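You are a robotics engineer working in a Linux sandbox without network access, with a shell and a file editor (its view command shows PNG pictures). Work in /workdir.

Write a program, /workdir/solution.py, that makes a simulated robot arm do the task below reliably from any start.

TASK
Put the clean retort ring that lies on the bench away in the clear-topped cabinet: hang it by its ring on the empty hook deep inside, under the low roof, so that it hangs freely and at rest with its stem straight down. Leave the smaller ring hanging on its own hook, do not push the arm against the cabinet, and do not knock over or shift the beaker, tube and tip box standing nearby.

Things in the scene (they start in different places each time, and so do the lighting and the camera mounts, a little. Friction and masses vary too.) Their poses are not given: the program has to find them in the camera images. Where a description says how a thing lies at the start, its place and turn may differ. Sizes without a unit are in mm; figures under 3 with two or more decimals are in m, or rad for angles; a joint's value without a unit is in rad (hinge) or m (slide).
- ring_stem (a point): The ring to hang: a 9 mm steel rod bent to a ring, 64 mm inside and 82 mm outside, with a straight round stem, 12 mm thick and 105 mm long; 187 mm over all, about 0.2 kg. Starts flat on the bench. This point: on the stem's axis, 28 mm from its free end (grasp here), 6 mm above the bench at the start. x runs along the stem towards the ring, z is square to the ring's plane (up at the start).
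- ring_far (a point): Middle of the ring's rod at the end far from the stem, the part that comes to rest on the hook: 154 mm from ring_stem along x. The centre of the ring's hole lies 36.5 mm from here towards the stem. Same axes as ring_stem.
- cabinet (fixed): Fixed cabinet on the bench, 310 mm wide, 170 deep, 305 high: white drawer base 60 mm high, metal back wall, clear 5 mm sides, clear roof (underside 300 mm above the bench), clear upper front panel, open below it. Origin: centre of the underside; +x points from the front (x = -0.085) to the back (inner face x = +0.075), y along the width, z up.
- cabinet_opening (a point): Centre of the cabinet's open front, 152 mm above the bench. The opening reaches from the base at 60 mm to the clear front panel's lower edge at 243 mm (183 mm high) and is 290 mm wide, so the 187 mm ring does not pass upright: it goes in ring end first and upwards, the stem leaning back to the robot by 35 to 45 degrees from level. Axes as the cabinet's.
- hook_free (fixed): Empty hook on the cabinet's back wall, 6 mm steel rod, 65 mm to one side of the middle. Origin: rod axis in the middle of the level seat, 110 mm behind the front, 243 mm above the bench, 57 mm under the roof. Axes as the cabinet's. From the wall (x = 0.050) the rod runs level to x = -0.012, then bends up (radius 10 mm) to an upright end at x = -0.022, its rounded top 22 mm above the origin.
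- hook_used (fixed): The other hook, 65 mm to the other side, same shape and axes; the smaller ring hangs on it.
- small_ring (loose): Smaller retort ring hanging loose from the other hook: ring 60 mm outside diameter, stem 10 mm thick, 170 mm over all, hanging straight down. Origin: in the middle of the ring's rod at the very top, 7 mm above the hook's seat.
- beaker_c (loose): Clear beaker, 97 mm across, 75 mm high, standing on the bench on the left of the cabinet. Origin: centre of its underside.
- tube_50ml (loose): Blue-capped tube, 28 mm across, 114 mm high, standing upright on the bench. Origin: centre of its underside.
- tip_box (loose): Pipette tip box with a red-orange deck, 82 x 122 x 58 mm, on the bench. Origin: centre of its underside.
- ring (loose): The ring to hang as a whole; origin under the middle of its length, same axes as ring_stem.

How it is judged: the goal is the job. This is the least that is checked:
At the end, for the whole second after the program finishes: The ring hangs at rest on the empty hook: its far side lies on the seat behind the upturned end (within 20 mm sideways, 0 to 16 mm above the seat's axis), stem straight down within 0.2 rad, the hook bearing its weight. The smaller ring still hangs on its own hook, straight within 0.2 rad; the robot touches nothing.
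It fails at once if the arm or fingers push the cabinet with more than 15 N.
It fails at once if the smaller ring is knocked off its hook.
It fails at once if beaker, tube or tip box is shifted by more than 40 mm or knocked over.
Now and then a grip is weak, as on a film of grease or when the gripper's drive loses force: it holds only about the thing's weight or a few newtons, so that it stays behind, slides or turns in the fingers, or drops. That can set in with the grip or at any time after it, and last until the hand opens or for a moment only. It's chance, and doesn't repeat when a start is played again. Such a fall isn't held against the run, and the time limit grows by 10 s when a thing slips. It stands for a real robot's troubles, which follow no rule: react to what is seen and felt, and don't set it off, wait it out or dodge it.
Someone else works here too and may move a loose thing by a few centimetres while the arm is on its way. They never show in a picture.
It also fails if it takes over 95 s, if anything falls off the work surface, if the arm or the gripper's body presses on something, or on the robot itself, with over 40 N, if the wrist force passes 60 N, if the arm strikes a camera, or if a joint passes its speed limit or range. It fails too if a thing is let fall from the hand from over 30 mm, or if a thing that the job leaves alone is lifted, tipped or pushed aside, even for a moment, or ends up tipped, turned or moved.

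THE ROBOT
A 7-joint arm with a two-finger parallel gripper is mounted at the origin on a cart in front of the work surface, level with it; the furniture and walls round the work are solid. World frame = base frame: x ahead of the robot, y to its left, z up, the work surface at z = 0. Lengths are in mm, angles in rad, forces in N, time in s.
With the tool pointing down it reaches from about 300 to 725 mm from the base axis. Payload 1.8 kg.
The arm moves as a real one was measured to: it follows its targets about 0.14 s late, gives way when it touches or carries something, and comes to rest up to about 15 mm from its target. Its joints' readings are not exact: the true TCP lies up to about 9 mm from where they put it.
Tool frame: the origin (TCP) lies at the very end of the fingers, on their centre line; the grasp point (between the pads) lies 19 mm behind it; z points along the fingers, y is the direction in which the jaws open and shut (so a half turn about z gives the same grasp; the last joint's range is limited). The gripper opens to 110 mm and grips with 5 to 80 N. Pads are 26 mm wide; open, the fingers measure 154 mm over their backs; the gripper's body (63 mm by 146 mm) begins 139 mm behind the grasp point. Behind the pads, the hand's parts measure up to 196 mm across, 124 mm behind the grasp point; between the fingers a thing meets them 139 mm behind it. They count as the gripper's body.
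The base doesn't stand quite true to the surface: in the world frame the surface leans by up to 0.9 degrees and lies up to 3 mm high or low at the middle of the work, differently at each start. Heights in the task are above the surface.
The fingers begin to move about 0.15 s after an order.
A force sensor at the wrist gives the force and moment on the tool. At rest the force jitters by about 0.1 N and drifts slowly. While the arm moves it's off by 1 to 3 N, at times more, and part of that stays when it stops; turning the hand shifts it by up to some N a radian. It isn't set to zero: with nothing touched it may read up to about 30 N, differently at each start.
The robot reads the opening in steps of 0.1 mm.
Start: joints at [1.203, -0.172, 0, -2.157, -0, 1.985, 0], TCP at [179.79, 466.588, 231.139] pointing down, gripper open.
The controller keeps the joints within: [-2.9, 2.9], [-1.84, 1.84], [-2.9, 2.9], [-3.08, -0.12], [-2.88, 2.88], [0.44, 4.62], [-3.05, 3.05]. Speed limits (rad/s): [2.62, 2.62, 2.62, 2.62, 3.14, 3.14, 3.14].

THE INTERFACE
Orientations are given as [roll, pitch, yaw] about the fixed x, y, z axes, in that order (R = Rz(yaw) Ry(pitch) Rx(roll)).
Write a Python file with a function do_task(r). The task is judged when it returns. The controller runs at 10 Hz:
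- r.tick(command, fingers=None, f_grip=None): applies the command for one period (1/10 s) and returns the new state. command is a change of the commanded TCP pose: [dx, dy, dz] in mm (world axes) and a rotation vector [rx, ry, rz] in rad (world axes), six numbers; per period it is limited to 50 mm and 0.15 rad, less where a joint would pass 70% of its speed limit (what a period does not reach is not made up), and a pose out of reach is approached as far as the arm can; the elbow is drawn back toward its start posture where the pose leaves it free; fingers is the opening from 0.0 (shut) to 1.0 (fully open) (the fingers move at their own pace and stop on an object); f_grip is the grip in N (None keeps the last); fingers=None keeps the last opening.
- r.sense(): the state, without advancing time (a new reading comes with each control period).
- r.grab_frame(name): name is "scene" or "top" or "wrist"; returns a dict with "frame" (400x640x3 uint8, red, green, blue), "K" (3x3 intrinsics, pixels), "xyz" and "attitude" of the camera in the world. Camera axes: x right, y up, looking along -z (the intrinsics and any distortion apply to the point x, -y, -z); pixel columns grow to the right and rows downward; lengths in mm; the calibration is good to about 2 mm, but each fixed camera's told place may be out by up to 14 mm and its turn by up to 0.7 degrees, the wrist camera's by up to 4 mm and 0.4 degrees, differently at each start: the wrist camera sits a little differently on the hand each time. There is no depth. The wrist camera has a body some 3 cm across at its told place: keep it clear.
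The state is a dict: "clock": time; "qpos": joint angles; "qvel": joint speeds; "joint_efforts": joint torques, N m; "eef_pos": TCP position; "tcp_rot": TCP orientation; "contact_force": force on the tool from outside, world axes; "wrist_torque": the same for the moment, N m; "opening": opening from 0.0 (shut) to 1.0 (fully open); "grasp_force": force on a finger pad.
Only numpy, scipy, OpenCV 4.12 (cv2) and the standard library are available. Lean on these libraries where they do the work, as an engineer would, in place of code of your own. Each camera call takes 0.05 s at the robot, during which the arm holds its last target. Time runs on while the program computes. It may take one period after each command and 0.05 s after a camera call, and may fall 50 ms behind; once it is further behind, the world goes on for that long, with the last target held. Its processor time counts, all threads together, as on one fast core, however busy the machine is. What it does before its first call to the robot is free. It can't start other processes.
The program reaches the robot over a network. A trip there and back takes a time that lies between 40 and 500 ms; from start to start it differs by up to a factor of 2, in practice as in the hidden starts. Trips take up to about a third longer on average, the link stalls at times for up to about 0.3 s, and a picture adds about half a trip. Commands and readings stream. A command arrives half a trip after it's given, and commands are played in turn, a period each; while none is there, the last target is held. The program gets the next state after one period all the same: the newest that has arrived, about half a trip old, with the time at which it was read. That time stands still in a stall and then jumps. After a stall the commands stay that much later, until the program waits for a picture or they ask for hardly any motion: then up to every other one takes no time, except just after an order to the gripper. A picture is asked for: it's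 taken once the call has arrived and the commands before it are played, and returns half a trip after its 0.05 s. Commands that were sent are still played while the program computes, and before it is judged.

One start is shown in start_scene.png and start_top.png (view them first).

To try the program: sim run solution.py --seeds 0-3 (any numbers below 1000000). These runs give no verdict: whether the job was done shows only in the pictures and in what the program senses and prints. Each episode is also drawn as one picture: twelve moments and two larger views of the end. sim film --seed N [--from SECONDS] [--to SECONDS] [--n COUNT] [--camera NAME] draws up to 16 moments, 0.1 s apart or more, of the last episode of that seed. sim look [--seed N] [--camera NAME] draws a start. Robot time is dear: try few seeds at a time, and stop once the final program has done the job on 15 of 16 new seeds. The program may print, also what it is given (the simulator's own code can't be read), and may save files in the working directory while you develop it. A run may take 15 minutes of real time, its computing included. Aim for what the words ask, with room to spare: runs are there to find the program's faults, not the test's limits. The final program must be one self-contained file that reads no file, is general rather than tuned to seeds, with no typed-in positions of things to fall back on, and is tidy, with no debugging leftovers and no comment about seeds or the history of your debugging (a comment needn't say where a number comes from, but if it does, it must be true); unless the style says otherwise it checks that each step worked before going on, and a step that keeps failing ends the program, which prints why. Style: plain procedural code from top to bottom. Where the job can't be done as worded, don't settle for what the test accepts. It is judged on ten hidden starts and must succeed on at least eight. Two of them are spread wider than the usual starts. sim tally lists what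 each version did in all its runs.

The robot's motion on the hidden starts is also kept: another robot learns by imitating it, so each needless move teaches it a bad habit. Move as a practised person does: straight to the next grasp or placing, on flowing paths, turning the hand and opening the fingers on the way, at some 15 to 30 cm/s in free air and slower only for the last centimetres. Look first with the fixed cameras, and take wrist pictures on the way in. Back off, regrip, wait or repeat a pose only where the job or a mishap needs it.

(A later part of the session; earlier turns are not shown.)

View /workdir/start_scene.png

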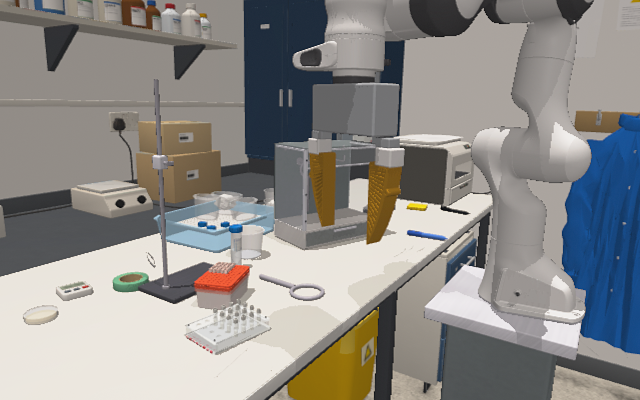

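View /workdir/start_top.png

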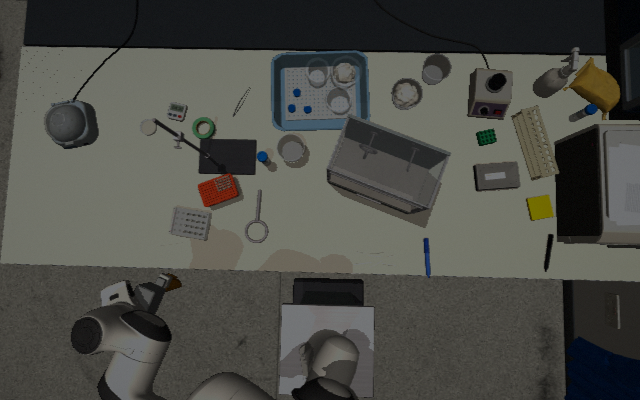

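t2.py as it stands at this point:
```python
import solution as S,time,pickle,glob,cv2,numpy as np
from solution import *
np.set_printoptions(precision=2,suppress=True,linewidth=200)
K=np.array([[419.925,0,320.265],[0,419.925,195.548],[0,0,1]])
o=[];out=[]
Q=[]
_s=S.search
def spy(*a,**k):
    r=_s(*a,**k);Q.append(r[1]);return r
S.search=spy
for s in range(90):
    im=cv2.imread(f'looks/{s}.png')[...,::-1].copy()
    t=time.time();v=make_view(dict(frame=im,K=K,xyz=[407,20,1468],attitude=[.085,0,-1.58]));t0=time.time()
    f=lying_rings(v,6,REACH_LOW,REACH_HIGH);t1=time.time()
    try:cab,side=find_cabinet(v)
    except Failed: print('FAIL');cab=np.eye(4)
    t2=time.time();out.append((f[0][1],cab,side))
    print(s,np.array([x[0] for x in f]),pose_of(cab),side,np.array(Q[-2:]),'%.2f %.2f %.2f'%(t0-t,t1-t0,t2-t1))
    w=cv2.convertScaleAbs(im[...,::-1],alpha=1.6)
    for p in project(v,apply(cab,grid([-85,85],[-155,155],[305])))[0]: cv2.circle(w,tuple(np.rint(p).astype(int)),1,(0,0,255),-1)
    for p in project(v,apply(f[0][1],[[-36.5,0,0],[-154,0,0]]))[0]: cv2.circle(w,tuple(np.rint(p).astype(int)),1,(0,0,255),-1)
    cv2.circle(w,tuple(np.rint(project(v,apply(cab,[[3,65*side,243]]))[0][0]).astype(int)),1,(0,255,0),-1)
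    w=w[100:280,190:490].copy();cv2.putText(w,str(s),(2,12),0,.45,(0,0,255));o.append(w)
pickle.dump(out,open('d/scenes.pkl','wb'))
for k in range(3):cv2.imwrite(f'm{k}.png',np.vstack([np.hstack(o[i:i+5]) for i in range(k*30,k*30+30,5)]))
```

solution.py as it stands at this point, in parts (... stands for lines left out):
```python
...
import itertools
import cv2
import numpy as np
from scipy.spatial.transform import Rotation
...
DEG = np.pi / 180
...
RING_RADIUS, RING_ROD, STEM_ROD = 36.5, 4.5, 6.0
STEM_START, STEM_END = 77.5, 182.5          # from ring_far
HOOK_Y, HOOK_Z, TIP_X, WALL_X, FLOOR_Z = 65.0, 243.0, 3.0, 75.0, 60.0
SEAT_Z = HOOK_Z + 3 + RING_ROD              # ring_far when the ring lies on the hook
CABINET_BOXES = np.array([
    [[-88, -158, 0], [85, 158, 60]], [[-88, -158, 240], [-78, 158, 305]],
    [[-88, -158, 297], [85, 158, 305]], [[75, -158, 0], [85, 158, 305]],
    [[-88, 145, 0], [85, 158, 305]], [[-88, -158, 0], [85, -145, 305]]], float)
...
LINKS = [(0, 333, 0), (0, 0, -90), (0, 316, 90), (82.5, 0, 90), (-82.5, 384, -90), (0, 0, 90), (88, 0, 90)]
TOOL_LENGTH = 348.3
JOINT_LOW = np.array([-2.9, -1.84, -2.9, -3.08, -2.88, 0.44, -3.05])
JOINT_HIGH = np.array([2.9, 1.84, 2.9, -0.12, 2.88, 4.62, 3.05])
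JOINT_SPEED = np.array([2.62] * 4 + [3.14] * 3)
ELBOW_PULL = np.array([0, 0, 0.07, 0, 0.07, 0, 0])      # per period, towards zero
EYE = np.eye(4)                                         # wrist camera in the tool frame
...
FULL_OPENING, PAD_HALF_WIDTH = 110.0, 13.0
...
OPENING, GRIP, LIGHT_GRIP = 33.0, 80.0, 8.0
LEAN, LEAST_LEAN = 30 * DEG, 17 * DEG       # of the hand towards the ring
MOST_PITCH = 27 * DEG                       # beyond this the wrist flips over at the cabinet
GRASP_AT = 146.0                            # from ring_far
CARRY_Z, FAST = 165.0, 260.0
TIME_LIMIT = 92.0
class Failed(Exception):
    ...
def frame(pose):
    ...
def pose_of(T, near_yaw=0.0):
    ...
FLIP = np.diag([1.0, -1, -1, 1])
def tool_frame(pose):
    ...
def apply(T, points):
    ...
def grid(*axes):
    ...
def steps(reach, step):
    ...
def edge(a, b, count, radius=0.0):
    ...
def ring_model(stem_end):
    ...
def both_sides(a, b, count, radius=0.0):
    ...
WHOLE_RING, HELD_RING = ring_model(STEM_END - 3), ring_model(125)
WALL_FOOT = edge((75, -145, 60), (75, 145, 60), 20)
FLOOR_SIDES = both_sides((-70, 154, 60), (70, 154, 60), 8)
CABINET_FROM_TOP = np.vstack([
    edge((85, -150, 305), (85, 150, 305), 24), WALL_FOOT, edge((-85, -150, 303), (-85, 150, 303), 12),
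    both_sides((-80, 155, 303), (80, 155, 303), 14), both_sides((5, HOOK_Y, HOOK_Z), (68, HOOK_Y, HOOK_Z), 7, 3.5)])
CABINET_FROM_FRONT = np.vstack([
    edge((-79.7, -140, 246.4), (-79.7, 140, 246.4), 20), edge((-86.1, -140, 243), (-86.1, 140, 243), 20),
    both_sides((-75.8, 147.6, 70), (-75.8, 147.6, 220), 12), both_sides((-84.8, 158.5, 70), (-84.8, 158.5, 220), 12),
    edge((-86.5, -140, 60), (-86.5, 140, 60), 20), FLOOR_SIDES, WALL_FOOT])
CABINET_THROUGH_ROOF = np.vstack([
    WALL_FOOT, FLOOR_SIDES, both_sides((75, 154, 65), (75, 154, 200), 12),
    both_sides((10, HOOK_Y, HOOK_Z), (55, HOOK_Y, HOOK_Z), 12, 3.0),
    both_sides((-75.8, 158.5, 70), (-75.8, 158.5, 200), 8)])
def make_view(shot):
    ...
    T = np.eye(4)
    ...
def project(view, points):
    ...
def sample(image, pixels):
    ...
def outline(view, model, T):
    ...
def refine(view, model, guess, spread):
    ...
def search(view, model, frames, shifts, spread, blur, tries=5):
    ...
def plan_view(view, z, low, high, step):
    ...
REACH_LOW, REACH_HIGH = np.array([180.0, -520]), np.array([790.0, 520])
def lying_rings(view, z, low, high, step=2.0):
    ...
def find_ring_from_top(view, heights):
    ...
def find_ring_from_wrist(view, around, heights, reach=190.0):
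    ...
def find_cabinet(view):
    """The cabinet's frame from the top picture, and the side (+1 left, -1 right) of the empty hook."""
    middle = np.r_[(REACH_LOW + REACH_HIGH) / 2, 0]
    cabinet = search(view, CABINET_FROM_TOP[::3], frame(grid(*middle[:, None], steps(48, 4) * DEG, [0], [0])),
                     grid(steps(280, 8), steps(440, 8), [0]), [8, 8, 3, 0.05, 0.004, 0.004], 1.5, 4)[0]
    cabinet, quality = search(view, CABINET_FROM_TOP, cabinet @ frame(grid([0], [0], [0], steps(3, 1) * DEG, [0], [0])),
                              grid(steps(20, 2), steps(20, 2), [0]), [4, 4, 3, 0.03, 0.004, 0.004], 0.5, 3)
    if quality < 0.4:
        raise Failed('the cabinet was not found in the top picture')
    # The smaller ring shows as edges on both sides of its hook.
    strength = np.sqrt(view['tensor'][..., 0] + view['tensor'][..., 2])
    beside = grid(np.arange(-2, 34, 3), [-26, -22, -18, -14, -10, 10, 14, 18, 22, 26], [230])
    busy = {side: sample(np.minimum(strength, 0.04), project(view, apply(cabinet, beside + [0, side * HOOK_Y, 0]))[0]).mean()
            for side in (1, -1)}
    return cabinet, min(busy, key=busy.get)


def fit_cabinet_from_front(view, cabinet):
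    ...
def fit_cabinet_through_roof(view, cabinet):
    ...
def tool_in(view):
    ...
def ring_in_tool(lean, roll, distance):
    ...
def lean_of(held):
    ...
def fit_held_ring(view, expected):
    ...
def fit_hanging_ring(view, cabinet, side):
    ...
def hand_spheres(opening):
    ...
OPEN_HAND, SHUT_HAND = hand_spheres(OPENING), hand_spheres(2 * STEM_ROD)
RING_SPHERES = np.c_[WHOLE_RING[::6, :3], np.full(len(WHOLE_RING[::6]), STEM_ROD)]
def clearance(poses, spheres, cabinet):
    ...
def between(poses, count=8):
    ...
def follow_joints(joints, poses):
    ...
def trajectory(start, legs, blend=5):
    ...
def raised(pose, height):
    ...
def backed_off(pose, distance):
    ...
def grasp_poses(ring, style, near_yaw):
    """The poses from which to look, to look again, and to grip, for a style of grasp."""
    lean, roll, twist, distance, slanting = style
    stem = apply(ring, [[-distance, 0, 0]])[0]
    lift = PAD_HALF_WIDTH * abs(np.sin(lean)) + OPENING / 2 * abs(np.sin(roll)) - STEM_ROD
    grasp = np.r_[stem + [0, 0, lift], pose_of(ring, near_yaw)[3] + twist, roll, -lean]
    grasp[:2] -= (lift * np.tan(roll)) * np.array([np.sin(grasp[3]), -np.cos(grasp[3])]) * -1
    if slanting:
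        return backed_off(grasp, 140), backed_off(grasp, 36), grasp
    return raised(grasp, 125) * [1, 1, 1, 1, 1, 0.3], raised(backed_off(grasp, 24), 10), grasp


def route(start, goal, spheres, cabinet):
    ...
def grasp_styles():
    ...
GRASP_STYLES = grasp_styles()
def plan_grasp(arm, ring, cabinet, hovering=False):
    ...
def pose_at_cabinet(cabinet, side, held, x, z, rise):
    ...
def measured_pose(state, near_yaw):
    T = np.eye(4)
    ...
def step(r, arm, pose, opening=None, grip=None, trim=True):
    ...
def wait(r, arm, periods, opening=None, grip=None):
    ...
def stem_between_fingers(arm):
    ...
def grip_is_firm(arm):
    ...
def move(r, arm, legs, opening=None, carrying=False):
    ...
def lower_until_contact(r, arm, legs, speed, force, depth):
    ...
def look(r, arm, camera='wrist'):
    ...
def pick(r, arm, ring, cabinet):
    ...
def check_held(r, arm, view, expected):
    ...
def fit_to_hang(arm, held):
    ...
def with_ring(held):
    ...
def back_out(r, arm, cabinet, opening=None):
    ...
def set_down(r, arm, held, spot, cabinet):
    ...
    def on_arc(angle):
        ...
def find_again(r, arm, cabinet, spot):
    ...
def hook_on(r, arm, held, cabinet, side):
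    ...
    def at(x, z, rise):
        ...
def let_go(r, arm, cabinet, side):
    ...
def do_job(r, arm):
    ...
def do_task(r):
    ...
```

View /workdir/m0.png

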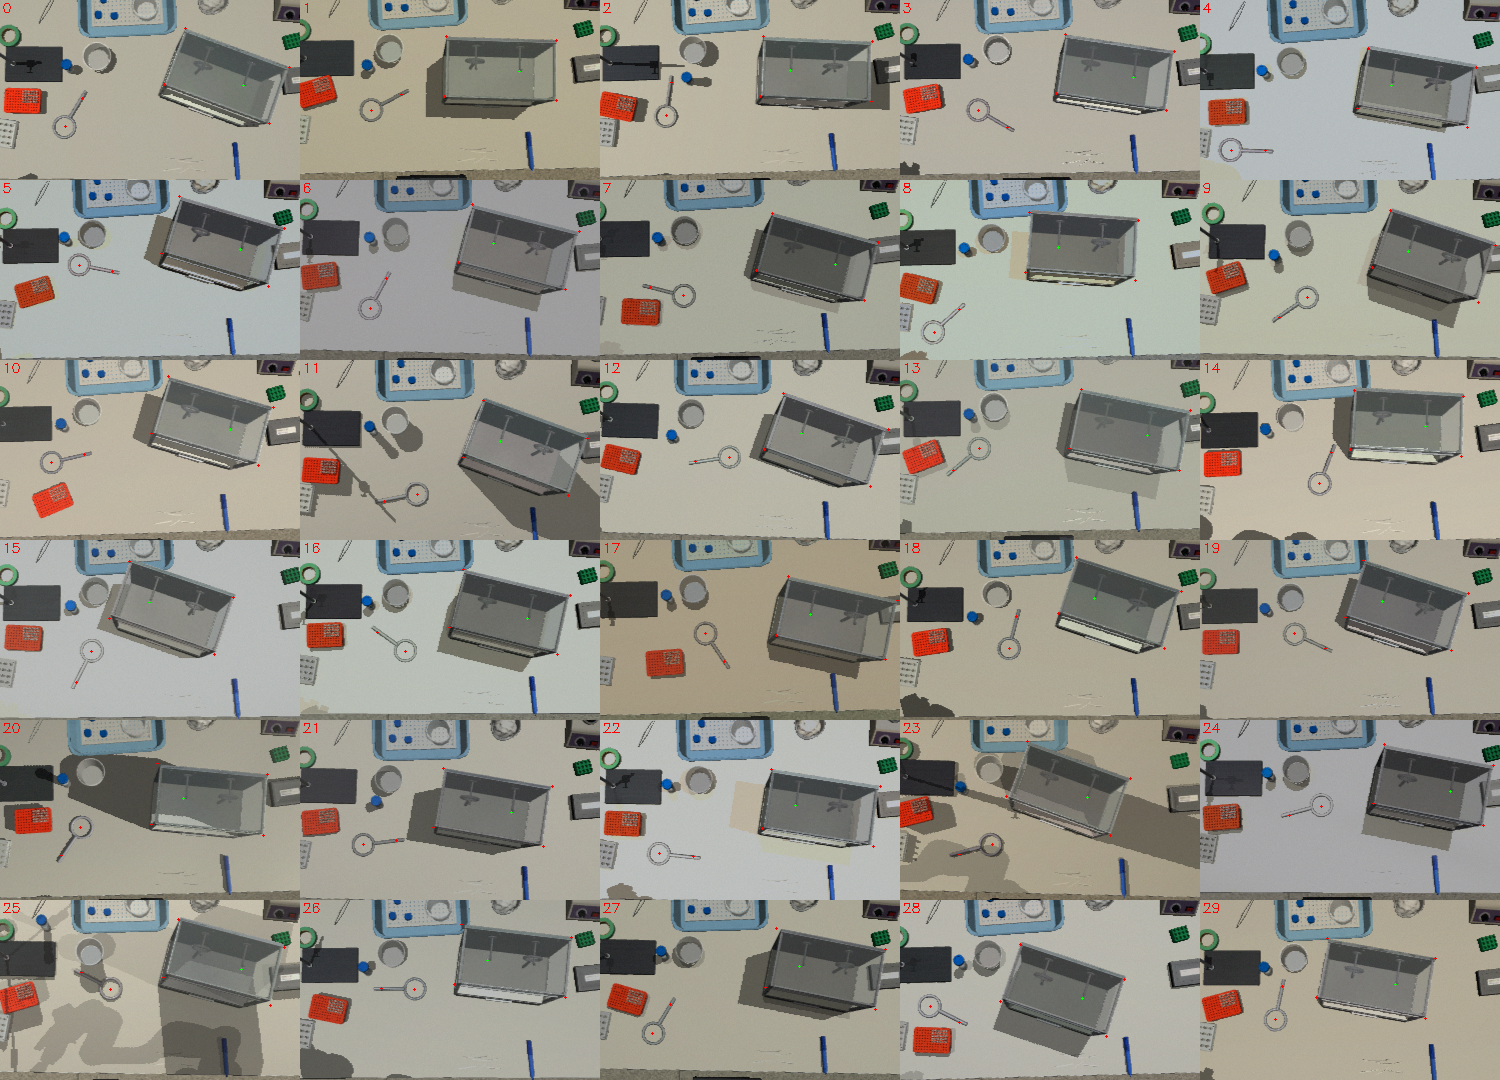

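```bash
cd /workdir; export OMP_NUM_THREADS=1 OPENBLAS_NUM_THREADS=1
python3 - <<'E'
s=open('solution.py').read()
s=s.replace("    return cabinet, min(busy, key=busy.get)","    return frame(pose_of(cabinet) * [1, 1, 0, 1, 0, 0]), min(busy, key=busy.get)")
s=s.replace("""    grasp[:2] -= (lift * np.tan(roll)) * np.array([np.sin(grasp[3]), -np.cos(grasp[3])]) * -1
""","")
open('solution.py','w').write(s)
E
cat > t3.py <<'E'
import solution as S,time,pickle,glob,cv2,numpy as np
from solution import *
np.set_printoptions(precision=3,suppress=True,linewidth=200)
Q=[];_s=S.refine
def spy(*a,**k):
    r=_s(*a,**k);Q.append(round(float(r[1]),2));return r
S.refine=spy
def T(name,f,*a):
    Q.clear();t=time.time();r=f(*a);print('  ',name,None if r is None else pose_of(r),Q,'%.3f'%(time.time()-t));return r
g=sorted(glob.glob('d/log_*'))
for j in range(4):
    L=pickle.load(open(g[j],'rb'));c0=frame([583,-244,0,-.35,0,0]);cab=c0
    for t,n,f,s,k in L['shots'][:16]:
        v=make_view(f);print(j,t,n)
        if n=='top': ring=T('ring',find_ring_from_top,v,[0.]) if t=='' else 0;print(pose_of(find_cabinet(v)[0]));continue
        if t.startswith('ring'): T('w',find_ring_from_wrist,v,apply(ring,[[-90,0,0]])[0],[0.]); print('   tool',pose_of(tool_in(v)@FLIP),measured_pose(s,0))
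        if t in('lifted','stage','mid','hook','52','55','seat'):
            held=T('held',lambda:FLIP@fit_held_ring(v,ring_in_tool(.5*(j>1),0,146)))
        if t in('mid','end') and j>1:
            for d in([0,0,0,0,0,0],[22,-20,5,.02,0,0],[-25,15,-5,-.02,0,0]):cab=T('front',fit_cabinet_from_front,v,c0@frame(d))
        if t in('hook','52','55','seat'):
            cab=T('roof',fit_cabinet_through_roof,v,cab if j==3 else frame([583,-243,8,-.35,0,0]));print('   far in cab',pose_of(np.linalg.inv(cab)@tool_in(v)@FLIP@held))
        if t=='sw': r=T('hang',lambda:fit_hanging_ring(v,cab,-1)@frame([0,0,0,0,0,-np.pi/2]))
E
python3 t3.py
cat > t4.py <<'E'
import time,pickle,numpy as np,sys
from solution import *
np.set_printoptions(precision=2,suppress=True,linewidth=200)
Q0=np.array([1.203,-.172,0,-2.157,0,1.985,0]);home=np.array([179.8,466.6,231.1,1.203,0,0])
for s,(ring,cab,side) in enumerate(pickle.load(open('d/scenes.pkl','rb'))):
    cab=frame(pose_of(cab)*[1,1,0,1,0,0]);arm=dict(pose=home,state=dict(qpos=Q0));t=time.time()
    try:style,yaw=plan_grasp(arm,ring,cab)
    except Failed as e:print(s,e);continue
    hv,nr,g=grasp_poses(ring,style,yaw);l1=route(home,hv,OPEN_HAND,cab);t1=time.time()
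    held=ring_in_tool(style[0],style[1],style[3]);at=lambda *a:pose_at_cabinet(cab,side,held,*a)
    up=raised(backed_off(g,15),40);start=up.copy();start[2]=CARRY_Z;u=start*[1,1,1,1,1,.3]
    if clearance(u[None],with_ring(held),cab)[0]>40:start=u
    l2=route(start,at(-125,215,lean_of(held)/DEG),with_ring(held),cab);t2=time.time()
    A=trajectory(home,l1+[(nr,170),(g,40)]);B=trajectory(g,[(up,150),(start,200)]+l2);C=trajectory(B[-1],[(at(-42,220,48),160),(at(-20,250,50),90),(at(-17,282,50),80),(at(20,282,50),60),(at(19,272,53),40),(at(16,SEAT_Z,57),40)])
    J=follow_joints(Q0,np.vstack([A,B,C]));m=np.minimum(J-JOINT_LOW,JOINT_HIGH-J);sp=np.abs(np.diff(J,axis=0))*10/JOINT_SPEED
    print(s,(np.array(style[:3])/DEG).round(),style[3:],'legs',len(l1),len(l2),'gapA %.0f B %.0f C %.0f ring %.0f'%(clearance(A,OPEN_HAND,cab).min(),clearance(B,with_ring(held),cab).min(),clearance(C,SHUT_HAND,cab).min(),clearance(C,with_ring(held),cab).min()),'marg %.2f j%d'%(m.min(),m.min(0).argmin()+1),'spd %.2f j%d@%d/%d,%d'%(sp.max(),sp.max(0).argmax()+1,sp.max(1).argmax(),len(A),len(A)+len(B)),'q6 %.2f q5 %.2f'%(J[-1,5],J[-1,4]),'t %.2f %.2f'%(t1-t,t2-t1))
E
python3 t4.py
```

```text
0  top
   ring [449.429 260.522   6.      2.042   0.     -0.   ] [] 0.059
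[ 561.45  -175.614   -0.      -0.05     0.      -0.   ]
0 ring130 wrist
   w [462.908 245.087   9.331   2.047   0.004  -0.007] [0.92, 0.19, 0.29] 0.024
   tool [506.845 129.745 128.605   2.028   0.006  -0.012] [507.103 132.096 128.43    2.033   0.006  -0.013]
0 ring40 wrist
   w [462.574 244.877   9.361   2.047   0.002  -0.01 ] [0.9, 0.25, 0.27] 0.024
   tool [525.874 116.496  38.905   2.037   0.014  -0.016] [525.937 117.13   38.591   2.036   0.013  -0.014]
0 touch wrist
0 closed wrist
0 lifted wrist
   held [136.673   1.197   4.187  -0.005   0.071   0.006] [0.88, 0.88] 0.009
1  top
   ring [452.553 116.744   6.     -1.833   0.     -0.   ] [] 0.049
[ 555.358 -253.111   -0.      -0.285    0.      -0.   ]
1 ring130 wrist
   w [454.413 121.464   9.957  -1.828   0.002  -0.008] [0.85, 0.27, 0.27] 0.026
   tool [483.491 248.072 128.069  -1.792   0.003   0.011] [484.174 248.545 128.288  -1.8     0.004   0.011]
1 ring40 wrist
   w [453.026 120.279   9.788  -1.833  -0.     -0.011] [0.81, 0.3, 0.06] 0.025
   tool [490.483 253.982  38.644  -1.81    0.002   0.018] [490.836 254.193  38.649  -1.811   0.003   0.016]
1 touch wrist
1 closed wrist
1 lifted wrist
   held [145.866  -2.022   1.83   -0.013   0.009  -0.013] [0.76, 0.81] 0.012
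2  top
   ring [416.879 279.071   6.      2.592   0.     -0.   ] [] 0.058
[ 581.97  -244.016   -0.      -0.369    0.      -0.   ]
2 ring130 wrist
   w [414.584 280.406   6.835   2.634   0.005  -0.008] [0.8, 0.24, 0.39] 0.026
   tool [533.522 199.056 129.318   2.554   0.001  -0.146] [536.455 197.1   128.028   2.564   0.004  -0.148]
2 ring40 wrist
   w [412.665 283.313  15.267   2.613  -0.002   0.008] [0.77, 0.42, 0.17] 0.023
   tool [528.868 212.514  39.254   2.621   0.013  -0.471] [529.096 212.315  38.273   2.62    0.013  -0.475]
2 closed wrist
2 lifted wrist
   held [130.799  -0.635  68.917  -0.003  -0.03    0.497] [0.88, 0.88] 0.009
2 stage wrist
   held [130.735  -0.597  68.557  -0.003  -0.031   0.494] [0.78, 0.76] 0.010
2 mid wrist
   held [130.656  -1.022  68.49   -0.009  -0.025   0.491] [0.76, 0.65] 0.010
   front [ 581.437 -246.599  -11.891   -0.346    0.001    0.005] [0.44, 0.56, 0.39, 0.49, 0.38, 0.56] 0.051
   front [ 583.161 -241.24   -13.268   -0.352    0.018    0.004] [0.47, 0.59, 0.39, 0.56, 0.44, 0.51] 0.054
   front [ 581.426 -246.812  -11.394   -0.345    0.001    0.005] [0.56, 0.46, 0.55, 0.49, 0.54, 0.45] 0.049
2 hook wrist
   held [127.348  -0.863  75.483  -0.004  -0.026   0.54 ] [0.76, 0.75] 0.009
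   roof [ 582.48  -243.492    8.815   -0.35     0.007    0.009] [0.58, 0.56, 0.56] 0.016
   far in cab [ -3.936 -54.809 252.035  -0.029  -0.029   0.741]
2 hook top
[ 582.006 -243.883   -0.      -0.368    0.      -0.   ]
2 52 wrist
   held [129.462  -0.78   71.545  -0.005  -0.031   0.512] [0.77, 0.76] 0.009
   roof [ 582.067 -243.904    8.397   -0.349    0.005    0.021] [0.59, 0.48, 0.56] 0.016
   far in cab [  8.436 -54.095 238.234  -0.031  -0.025   0.842]
2 seat wrist
   held [130.124  -0.657  69.988  -0.006  -0.037   0.5  ] [0.74, 0.72] 0.009
   roof [ 582.311 -243.861    7.421   -0.352    0.004    0.019] [0.44, 0.46, 0.35] 0.017
   far in cab [ 11.48  -55.244 204.657  -0.033  -0.028   0.836]
2 end wrist
   front [ 582.291 -244.338    7.385   -0.346    0.012    0.009] [0.74, 0.65, 0.7, 0.74, 0.74, 0.61] 0.043
   front [ 582.453 -243.801    7.552   -0.347    0.011    0.01 ] [0.76, 0.69, 0.76, 0.73, 0.54, 0.49] 0.054
   front [ 582.491 -243.549    7.657   -0.348    0.01     0.01 ] [0.73, 0.74, 0.73, 0.73, 0.74, 0.75] 0.045
3 mid wrist
   held [126.64   -0.593  73.201  -0.002   0.001   0.506] [0.65, 0.64] 0.009
   front [ 582.647 -243.334    7.76    -0.353    0.003    0.008] [0.57, 0.65, 0.59, 0.6, 0.6, 0.58] 0.052
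   front [ 582.841 -243.119    8.349   -0.352    0.005    0.009] [0.57, 0.6, 0.52, 0.65, 0.52, 0.32] 0.052
   front [ 583.011 -242.929    8.792   -0.352    0.005    0.01 ] [0.59, 0.53, 0.68, 0.53, 0.44, 0.42] 0.053
3 hook wrist
   held [125.321   0.425  74.123   0.005  -0.028   0.531] [0.79, 0.8] 0.010
   roof [ 582.076 -243.844    8.946   -0.35     0.008    0.012] [0.62, 0.48, 0.51] 0.015
   far in cab [ 19.779 -61.962 275.986  -0.003  -0.039   0.818]
3 55 wrist
   held [126.002  -0.142  74.309   0.012  -0.001   0.511] [0.83, 0.84] 0.008
   roof [ 582.251 -243.684    7.666   -0.349    0.011    0.014] [0.62, 0.45, 0.52] 0.014
   far in cab [ 25.586 -62.575 258.507   0.012  -0.014   0.913]
3 seat wrist
   held [123.047  -0.15   79.218   0.01   -0.005   0.552] [0.81, 0.8] 0.009
   roof [ 581.754 -243.812    7.286   -0.349    0.01     0.013] [0.6, 0.47, 0.54] 0.015
   far in cab [ 23.671 -61.306 250.865   0.01   -0.017   0.984]
3 sw wrist
   hang [ 29.739 -62.13  250.757  -0.293  -0.06   -0.115] [0.6, 0.83, 0.61] 0.032
3 sw wrist
   hang [ 28.439 -61.751 250.766  -0.192  -0.047   0.089] [0.51, 0.79, 0.6] 0.031
3 sw wrist
   hang [ 25.775 -61.957 246.909  -0.273  -0.021   0.109] [0.53, 0.56, 0.51] 0.031
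3 sw wrist
   hang [ 28.984 -61.8   250.858  -0.229  -0.059  -0.053] [0.49, 0.85, 0.46] 0.031
3 sw wrist
   hang [ 28.396 -61.701 250.924  -0.237  -0.034   0.113] [0.54, 0.79, 0.67] 0.032
3 sw wrist
   hang [ 12.087 -60.292 253.516  -0.426  -0.014   0.098] [0.48, 0.51, 0.51] 0.031
3 sw wrist
   hang [ 28.341 -61.596 250.966  -0.21   -0.042   0.094] [0.54, 0.81, 0.45] 0.031
3 sw wrist
   hang [ 29.217 -61.877 250.646  -0.265  -0.051  -0.018] [0.53, 0.8, 0.39] 0.031
3 sw wrist
   hang [ 12.782 -59.993 252.152  -0.417  -0.004   0.146] [0.5, 0.43, 0.48] 0.031
3 sw wrist
   hang [ 28.605 -61.61  250.99   -0.223  -0.046   0.049] [0.54, 0.83, 0.41] 0.032
3 sw wrist
   hang [ 14.673 -60.915 254.97   -0.391  -0.011   0.116] [0.53, 0.54, 0.55] 0.030
3 sw wrist
   hang [ 28.832 -62.034 250.118  -0.239  -0.045   0.03 ] [0.58, 0.71, 0.5] 0.032
0 [30.  0.  0.] (146.0, False) legs 1 2 gapA 216 B 38 C -2 ring -2 marg 0.33 j4 spd 0.51 j7@22/36,74 q6 2.95 q5 0.26 t 0.01 0.01
1 [30.  0.  0.] (146.0, False) legs 1 2 gapA 127 B 39 C -2 ring -2 marg 0.35 j4 spd 0.32 j7@23/38,71 q6 2.83 q5 0.56 t 0.01 0.03
2 [30.  0.  0.] (146.0, False) legs 1 2 gapA 218 B 39 C -2 ring -2 marg 0.30 j4 spd 0.67 j5@24/37,76 q6 2.93 q5 0.33 t 0.01 0.02
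3 [30.  0.  0.] (146.0, False) legs 1 2 gapA 132 B 39 C -2 ring -2 marg 0.39 j4 spd 0.32 j2@21/36,65 q6 2.87 q5 0.49 t 0.01 0.02
4 [30.  0.  0.] (146.0, False) legs 1 2 gapA 276 B 38 C -2 ring -2 marg 0.17 j4 spd 0.30 j2@15/30,60 q6 2.97 q5 0.06 t 0.01 0.01
5 [30.  0.  0.] (146.0, False) legs 1 2 gapA 141 B 39 C -2 ring -2 marg 0.45 j4 spd 0.27 j4@52/39,69 q6 2.93 q5 0.35 t 0.01 0.03
6 [30.  0.  0.] (146.0, False) legs 1 2 gapA 187 B 39 C -2 ring -2 marg 0.34 j4 spd 0.55 j7@22/36,73 q6 2.98 q5 -0.00 t 0.01 0.01
7 [30.  0.  0.] (146.0, False) legs 1 2 gapA 115 B 39 C -2 ring -2 marg 0.33 j4 spd 0.61 j5@29/43,78 q6 2.94 q5 0.26 t 0.01 0.02
8 [30.  0.  0.] (146.0, False) legs 1 2 gapA 242 B 39 C -2 ring -2 marg 0.26 j4 spd 0.40 j7@3/31,64 q6 2.98 q5 0.00 t 0.01 0.01
9 [30.  0.  0.] (146.0, False) legs 1 1 gapA 77 B 39 C -2 ring -2 marg 0.32 j4 spd 0.33 j7@21/36,62 q6 2.98 q5 -0.03 t 0.01 0.00
10 [30.  0.  0.] (146.0, False) legs 1 2 gapA 216 B 39 C -2 ring -2 marg 0.41 j4 spd 0.26 j7@50/37,69 q6 2.94 q5 0.27 t 0.01 0.02
11 [30.  0.  0.] (146.0, False) legs 1 1 gapA 44 B 39 C -2 ring -2 marg 0.21 j4 spd 0.45 j7@25/39,64 q6 2.98 q5 -0.14 t 0.01 0.00
12 [20.  0.  0.] (146.0, False) legs 1 2 gapA 24 B 24 C 11 ring 9 marg 0.12 j4 spd 0.38 j6@72/39,66 q6 2.92 q5 -0.11 t 0.03 0.05
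13 [30.  0.  0.] (146.0, False) legs 1 2 gapA 161 B 39 C -2 ring -2 marg 0.43 j4 spd 0.28 j7@65/35,72 q6 2.85 q5 0.53 t 0.01 0.03
14 [30.  0.  0.] (146.0, True) legs 1 2 gapA 30 B 38 C -2 ring -2 marg 0.27 j4 spd 0.43 j5@45/40,78 q6 2.82 q5 0.58 t 0.01 0.07
15 [20.  0.  0.] (146.0, False) legs 1 1 gapA 35 B 39 C 11 ring 9 marg 0.22 j4 spd 0.32 j6@57/32,51 q6 2.84 q5 -0.40 t 0.02 0.00
16 [30.  0.  0.] (146.0, False) legs 1 2 gapA 54 B 39 C -2 ring -2 marg 0.34 j4 spd 0.78 j5@32/46,79 q6 2.94 q5 0.26 t 0.01 0.03
17 [30.  0.  0.] (146.0, False) legs 1 2 gapA 99 B 39 C -2 ring -2 marg 0.30 j4 spd 0.34 j2@23/38,63 q6 2.96 q5 0.19 t 0.01 0.03
18 [30.  0.  0.] (146.0, True) legs 1 2 gapA 77 B 39 C -2 ring -2 marg 0.38 j4 spd 0.96 j5@45/40,80 q6 2.97 q5 -0.13 t 0.02 0.02
19 [30.  0.  0.] (146.0, False) legs 1 2 gapA 42 B 39 C -2 ring -2 marg 0.34 j4 spd 0.40 j7@52/39,65 q6 2.96 q5 -0.24 t 0.01 0.03
20 [30.  0.  0.] (146.0, False) legs 1 2 gapA 111 B 39 C -2 ring -2 marg 0.20 j4 spd 0.29 j7@56/33,62 q6 2.97 q5 0.09 t 0.01 0.04
21 [30.  0.  0.] (146.0, False) legs 1 2 gapA 121 B 39 C -2 ring -2 marg 0.18 j4 spd 0.31 j2@51/35,65 q6 2.94 q5 0.19 t 0.01 0.04
22 [30.  0.  0.] (146.0, False) legs 1 2 gapA 217 B 39 C -2 ring -2 marg 0.17 j4 spd 0.29 j1@54/34,61 q6 2.96 q5 0.11 t 0.01 0.02
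23 [30.  0.  0.] (146.0, False) legs 1 1 gapA 34 B 36 C -2 ring -2 marg 0.22 j4 spd 0.45 j7@24/39,66 q6 2.97 q5 -0.23 t 0.01 0.00
24 [25.  0.  0.] (146.0, False) legs 1 2 gapA 42 B 39 C 4 ring 4 marg 0.45 j4 spd 0.43 j7@64/38,71 q6 2.82 q5 0.51 t 0.02 0.06
25 [30.  0.  0.] (146.0, False) legs 1 2 gapA 45 B 39 C -2 ring -2 marg 0.48 j4 spd 0.52 j7@73/45,79 q6 2.90 q5 0.43 t 0.01 0.03
26 [20.  0.  0.] (146.0, False) legs 1 2 gapA 49 B 39 C 11 ring 9 marg 0.20 j4 spd 0.42 j7@64/41,71 q6 2.92 q5 0.08 t 0.02 0.05
27 [30.  0.  0.] (146.0, False) legs 1 2 gapA 265 B 39 C -2 ring -2 marg 0.34 j4 spd 0.47 j7@20/35,72 q6 2.97 q5 0.16 t 0.01 0.02
28 [30.  0.  0.] (146.0, False) legs 1 2 gapA 141 B 39 C -2 ring -2 marg 0.04 j4 spd 0.35 j4@44/32,61 q6 2.94 q5 -0.13 t 0.01 0.07
29 [30.  0.  0.] (146.0, False) legs 1 2 gapA 59 B 39 C -2 ring -2 marg 0.17 j4 spd 0.76 j5@24/37,76 q6 2.97 q5 0.13 t 0.01 0.03
30 [30.  0.  0.] (146.0, False) legs 1 2 gapA 273 B 39 C -2 ring -2 marg 0.32 j4 spd 0.48 j7@20/34,70 q6 2.96 q5 0.25 t 0.01 0.02
31 [30.  0.  0.] (146.0, False) legs 1 2 gapA 46 B 39 C -2 ring -2 marg 0.43 j4 spd 0.34 j2@21/37,66 q6 2.89 q5 0.45 t 0.01 0.05
32 [30.  0.  0.] (146.0, True) legs 1 2 gapA 39 B 39 C -2 ring -2 marg 0.30 j4 spd 0.30 j7@61/37,67 q6 2.94 q5 -0.34 t 0.01 0.02
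33 [30.  0.  0.] (146.0, False) legs 1 2 gapA 197 B 39 C -2 ring -2 marg 0.22 j4 spd 0.38 j7@19/34,69 q6 2.95 q5 0.21 t 0.01 0.01
34 [30.  0.  0.] (146.0, False) legs 1 2 gapA 203 B 39 C -2 ring -2 marg 0.43 j4 spd 0.60 j5@30/44,78 q6 2.93 q5 0.31 t 0.01 0.01
35 [30.  0.  0.] (146.0, False) legs 1 1 gapA 202 B 39 C -2 ring -2 marg 0.39 j4 spd 0.54 j7@26/41,77 q6 2.94 q5 0.30 t 0.01 0.00
36 [30.  0.  0.] (146.0, False) legs 1 2 gapA 56 B 39 C -2 ring -2 marg 0.33 j4 spd 0.26 j6@71/34,66 q6 2.96 q5 0.22 t 0.01 0.03
37 [30.  0.  0.] (146.0, False) legs 1 2 gapA 134 B 39 C -2 ring -2 marg 0.16 j4 spd 0.44 j7@24/39,73 q6 2.95 q5 0.18 t 0.01 0.02
38 [30.  0.  0.] (146.0, False) legs 1 2 gapA 61 B 39 C -2 ring -2 marg 0.10 j4 spd 0.43 j2@50/36,61 q6 2.96 q5 0.02 t 0.01 0.05
39 [30.  0.  0.] (146.0, False) legs 1 2 gapA 153 B 39 C -2 ring -2 marg 0.33 j4 spd 0.75 j5@24/38,77 q6 2.97 q5 0.11 t 0.01 0.02
40 [30.  0.  0.] (146.0, False) legs 1 2 gapA 240 B 39 C -2 ring -2 marg 0.36 j4 spd 0.61 j7@25/38,79 q6 2.97 q5 -0.04 t 0.01 0.02
41 [30.  0.  0.] (146.0, False) legs 1 2 gapA 39 B 39 C -2 ring -2 marg 0.26 j4 spd 0.32 j2@53/35,69 q6 2.79 q5 0.57 t 0.01 0.06
42 [30.  0.  0.] (146.0, False) legs 1 1 gapA 174 B 39 C -2 ring -2 marg 0.29 j4 spd 0.47 j7@24/38,75 q6 2.81 q5 0.54 t 0.01 0.00
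43 [30.  0.  0.] (146.0, False) legs 1 2 gapA 183 B 39 C -2 ring -2 marg 0.45 j4 spd 0.33 j7@21/36,74 q6 2.70 q5 0.65 t 0.01 0.02
44 [30.  0.  0.] (146.0, False) legs 1 2 gapA 250 B 39 C -2 ring -2 marg 0.36 j4 spd 0.35 j7@20/36,76 q6 2.66 q5 0.68 t 0.01 0.01
45 [25.  0.  0.] (146.0, False) legs 1 2 gapA 32 B 32 C 4 ring 4 marg 0.17 j4 spd 0.46 j7@26/40,70 q6 2.92 q5 0.10 t 0.01 0.03
46 [30.  0.  0.] (146.0, False) legs 1 1 gapA 155 B 39 C -2 ring -2 marg 0.38 j4 spd 0.38 j7@22/36,72 q6 2.79 q5 0.61 t 0.01 0.00
47 [30.  0.  0.] (146.0, False) legs 1 1 gapA 151 B 39 C -2 ring -2 marg 0.39 j4 spd 0.46 j7@23/38,70 q6 2.97 q5 0.09 t 0.01 0.00
48 [30.  0.  0.] (146.0, False) legs 1 2 gapA 133 B 39 C -2 ring -2 marg 0.23 j4 spd 0.32 j2@16/31,58 q6 2.97 q5 0.06 t 0.01 0.01
49 [30.  0.  7.] (146.0, False) legs 1 2 gapA 32 B 32 C -2 ring -2 marg 0.31 j4 spd 0.32 j4@47/35,64 q6 2.96 q5 0.20 t 0.02 0.06
50 [20.  0.  0.] (146.0, False) legs 1 2 gapA 33 B 35 C 11 ring 9 marg 0.19 j4 spd 0.42 j7@60/38,67 q6 2.87 q5 0.19 t 0.02 0.02
51 [30.  0.  0.] (146.0, True) legs 1 2 gapA 73 B 39 C -2 ring -2 marg 0.30 j4 spd 0.87 j5@51/46,75 q6 2.92 q5 -0.44 t 0.02 0.02
52 [30.  0.  0.] (146.0, False) legs 1 2 gapA 130 B 39 C -2 ring -2 marg 0.39 j4 spd 0.67 j5@30/44,77 q6 2.96 q5 0.17 t 0.01 0.01
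53 [30.  0.  0.] (146.0, True) legs 1 2 gapA 194 B 39 C -2 ring -2 marg 0.21 j7 spd 1.44 j5@41/36,77 q6 2.89 q5 0.46 t 0.03 0.02
54 [30.  0.  0.] (146.0, True) legs 1 2 gapA 152 B 39 C -2 ring -2 marg 0.22 j7 spd 1.66 j5@42/37,78 q6 2.96 q5 0.26 t 0.03 0.02
55 [25.  0.  0.] (146.0, False) legs 1 2 gapA 34 B 34 C 4 ring 4 marg 0.10 j4 spd 0.69 j5@31/45,73 q6 2.89 q5 -0.32 t 0.02 0.03
56 [30.  0.  0.] (146.0, False) legs 1 2 gapA 77 B 39 C -2 ring -2 marg 0.41 j4 spd 0.27 j7@61/34,67 q6 2.84 q5 0.55 t 0.01 0.05
57 [30.  0.  0.] (146.0, False) legs 1 2 gapA 65 B 39 C -2 ring -2 marg 0.19 j4 spd 0.65 j7@26/39,76 q6 2.98 q5 0.00 t 0.01 0.02
58 [30.  0.  0.] (146.0, False) legs 1 2 gapA 195 B 39 C -2 ring -2 marg 0.24 j4 spd 0.39 j7@3/33,68 q6 2.93 q5 -0.34 t 0.01 0.01
59 [30.  0.  0.] (146.0, False) legs 1 2 gapA 141 B 39 C -2 ring -2 marg 0.24 j4 spd 0.29 j7@51/38,68 q6 2.97 q5 0.11 t 0.01 0.02
60 [30.  0.  0.] (146.0, False) legs 1 2 gapA 116 B 39 C -2 ring -2 marg 0.51 j4 spd 0.30 j2@23/38,68 q6 2.75 q5 0.62 t 0.01 0.04
61 [30.  0.  0.] (146.0, False) legs 1 2 gapA 159 B 39 C -2 ring -2 marg 0.47 j4 spd 0.31 j7@23/38,69 q6 2.85 q5 0.54 t 0.01 0.01
62 [30.  0.  0.] (146.0, False) legs 1 2 gapA 48 B 39 C -2 ring -2 marg 0.33 j4 spd 0.49 j7@28/42,70 q6 2.98 q5 0.01 t 0.01 0.02
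63 [30.  0.  0.] (146.0, False) legs 1 2 gapA 177 B 39 C -2 ring -2 marg 0.34 j4 spd 0.37 j7@21/36,69 q6 2.88 q5 0.46 t 0.01 0.02
64 [30.  0.  0.] (146.0, False) legs 1 1 gapA 206 B 39 C -2 ring -2 marg 0.43 j4 spd 0.32 j2@19/34,64 q6 2.83 q5 0.57 t 0.01 0.00
65 [30.  0.  0.] (146.0, False) legs 1 1 gapA 256 B 39 C -2 ring -2 marg 0.27 j4 spd 0.34 j2@13/28,54 q6 2.95 q5 -0.32 t 0.01 0.00
66 [30. -8.  0.] (146.0, True) legs 1 2 gapA 29 B 29 C -2 ring -2 marg 0.23 j4 spd 0.40 j4@50/38,67 q6 2.93 q5 0.25 t 0.03 0.09
67 [30.  0.  0.] (146.0, False) legs 1 2 gapA 154 B 39 C -2 ring -2 marg 0.41 j4 spd 0.30 j2@23/38,67 q6 2.84 q5 0.55 t 0.01 0.02
68 [30.  0.  0.] (146.0, False) legs 1 2 gapA 126 B 37 C -2 ring -2 marg 0.37 j4 spd 0.57 j7@25/39,75 q6 2.88 q5 0.47 t 0.01 0.02
69 [30.  0.  0.] (146.0, False) legs 1 2 gapA 111 B 39 C -2 ring -2 marg 0.31 j4 spd 0.30 j7@49/36,67 q6 2.93 q5 0.32 t 0.01 0.03
70 [30.  0.  0.] (146.0, False) legs 1 2 gapA 102 B 39 C -2 ring -2 marg 0.30 j4 spd 0.45 j7@25/40,75 q6 2.82 q5 0.58 t 0.01 0.03
71 [30.  0.  0.] (146.0, False) legs 1 2 gapA 72 B 39 C -2 ring -2 marg 0.19 j4 spd 0.70 j5@29/43,72 q6 2.97 q5 -0.19 t 0.01 0.02
72 [30.  0.  0.] (146.0, False) legs 1 2 gapA 82 B 39 C -2 ring -2 marg 0.27 j4 spd 0.34 j2@21/37,61 q6 2.97 q5 -0.20 t 0.01 0.03
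73 [30.  0.  0.] (146.0, False) legs 1 2 gapA 177 B 39 C -2 ring -2 marg 0.25 j4 spd 0.63 j7@23/37,76 q6 2.82 q5 0.57 t 0.01 0.03
74 [30.  0.  0.] (146.0, False) legs 1 2 gapA 82 B 39 C -2 ring -2 marg 0.27 j4 spd 0.28 j7@58/37,65 q6 2.98 q5 0.02 t 0.01 0.02
75 [30.  0.  0.] (146.0, False) legs 1 2 gapA 97 B 39 C -2 ring -2 marg 0.30 j4 spd 0.35 j2@19/35,65 q6 2.92 q5 0.33 t 0.01 0.06
76 [25.  0.  0.] (146.0, True) legs 1 2 gapA 218 B 39 C 4 ring 4 marg 0.07 j7 spd 0.59 j5@52/48,81 q6 2.95 q5 0.01 t 0.05 0.01
77 [30.  0.  0.] (146.0, True) legs 1 2 gapA 57 B 39 C -2 ring -2 marg 0.31 j4 spd 0.99 j5@52/47,77 q6 2.98 q5 -0.01 t 0.02 0.02
78 [30.  0.  0.] (146.0, False) legs 1 2 gapA 192 B 39 C -2 ring -2 marg 0.34 j4 spd 0.26 j1@58/36,69 q6 2.83 q5 0.56 t 0.01 0.03
79 [30.  0.  0.] (146.0, False) legs 1 1 gapA 174 B 39 C -2 ring -2 marg 0.11 j4 spd 0.33 j2@16/31,61 q6 2.97 q5 -0.04 t 0.01 0.00
80 [30.  0.  0.] (146.0, False) legs 1 2 gapA 28 B 31 C -2 ring -2 marg 0.11 j4 spd 0.28 j6@71/35,66 q6 2.97 q5 -0.07 t 0.01 0.04
81 [30.  0.  0.] (146.0, False) legs 1 2 gapA 28 B 28 C -2 ring -2 marg 0.39 j4 spd 0.77 j5@34/48,79 q6 2.97 q5 -0.07 t 0.01 0.01
82 [30.  0.  0.] (146.0, False) legs 1 2 gapA 80 B 39 C -2 ring -2 marg 0.32 j7 spd 0.60 j5@25/38,78 q6 2.91 q5 0.42 t 0.02 0.03
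83 [30.  0.  0.] (146.0, False) legs 1 1 gapA 276 B 39 C -2 ring -2 marg 0.46 j4 spd 0.28 j2@18/33,65 q6 2.89 q5 0.43 t 0.01 0.00
84 [30.  0.  0.] (146.0, False) legs 1 2 gapA 146 B 39 C -2 ring -2 marg 0.37 j4 spd 0.66 j7@29/43,78 q6 2.83 q5 0.54 t 0.01 0.01
85 [30.  0.  0.] (146.0, False) legs 1 2 gapA 88 B 39 C -2 ring -2 marg 0.52 j4 spd 0.31 j7@26/41,71 q6 2.84 q5 0.52 t 0.01 0.02
86 [30.  0.  0.] (146.0, True) legs 1 2 gapA 61 B 39 C -2 ring -2 marg 0.06 j7 spd 0.47 j6@49/42,83 q6 2.89 q5 0.45 t 0.03 0.03
87 [30.  0.  0.] (146.0, False) legs 1 2 gapA 179 B 39 C -2 ring -2 marg 0.45 j4 spd 0.25 j4@52/39,71 q6 2.86 q5 0.51 t 0.01 0.03
88 [30.  0.  0.] (146.0, True) legs 1 2 gapA 64 B 39 C -2 ring -2 marg 0.25 j4 spd 0.30 j2@52/38,63 q6 2.97 q5 -0.21 t 0.02 0.02
89 [30.  0.  0.] (146.0, False) legs 1 2 gapA 162 B 39 C -2 ring -2 marg 0.34 j4 spd 0.28 j7@50/37,67 q6 2.97 q5 0.09 t 0.01 0.02
```

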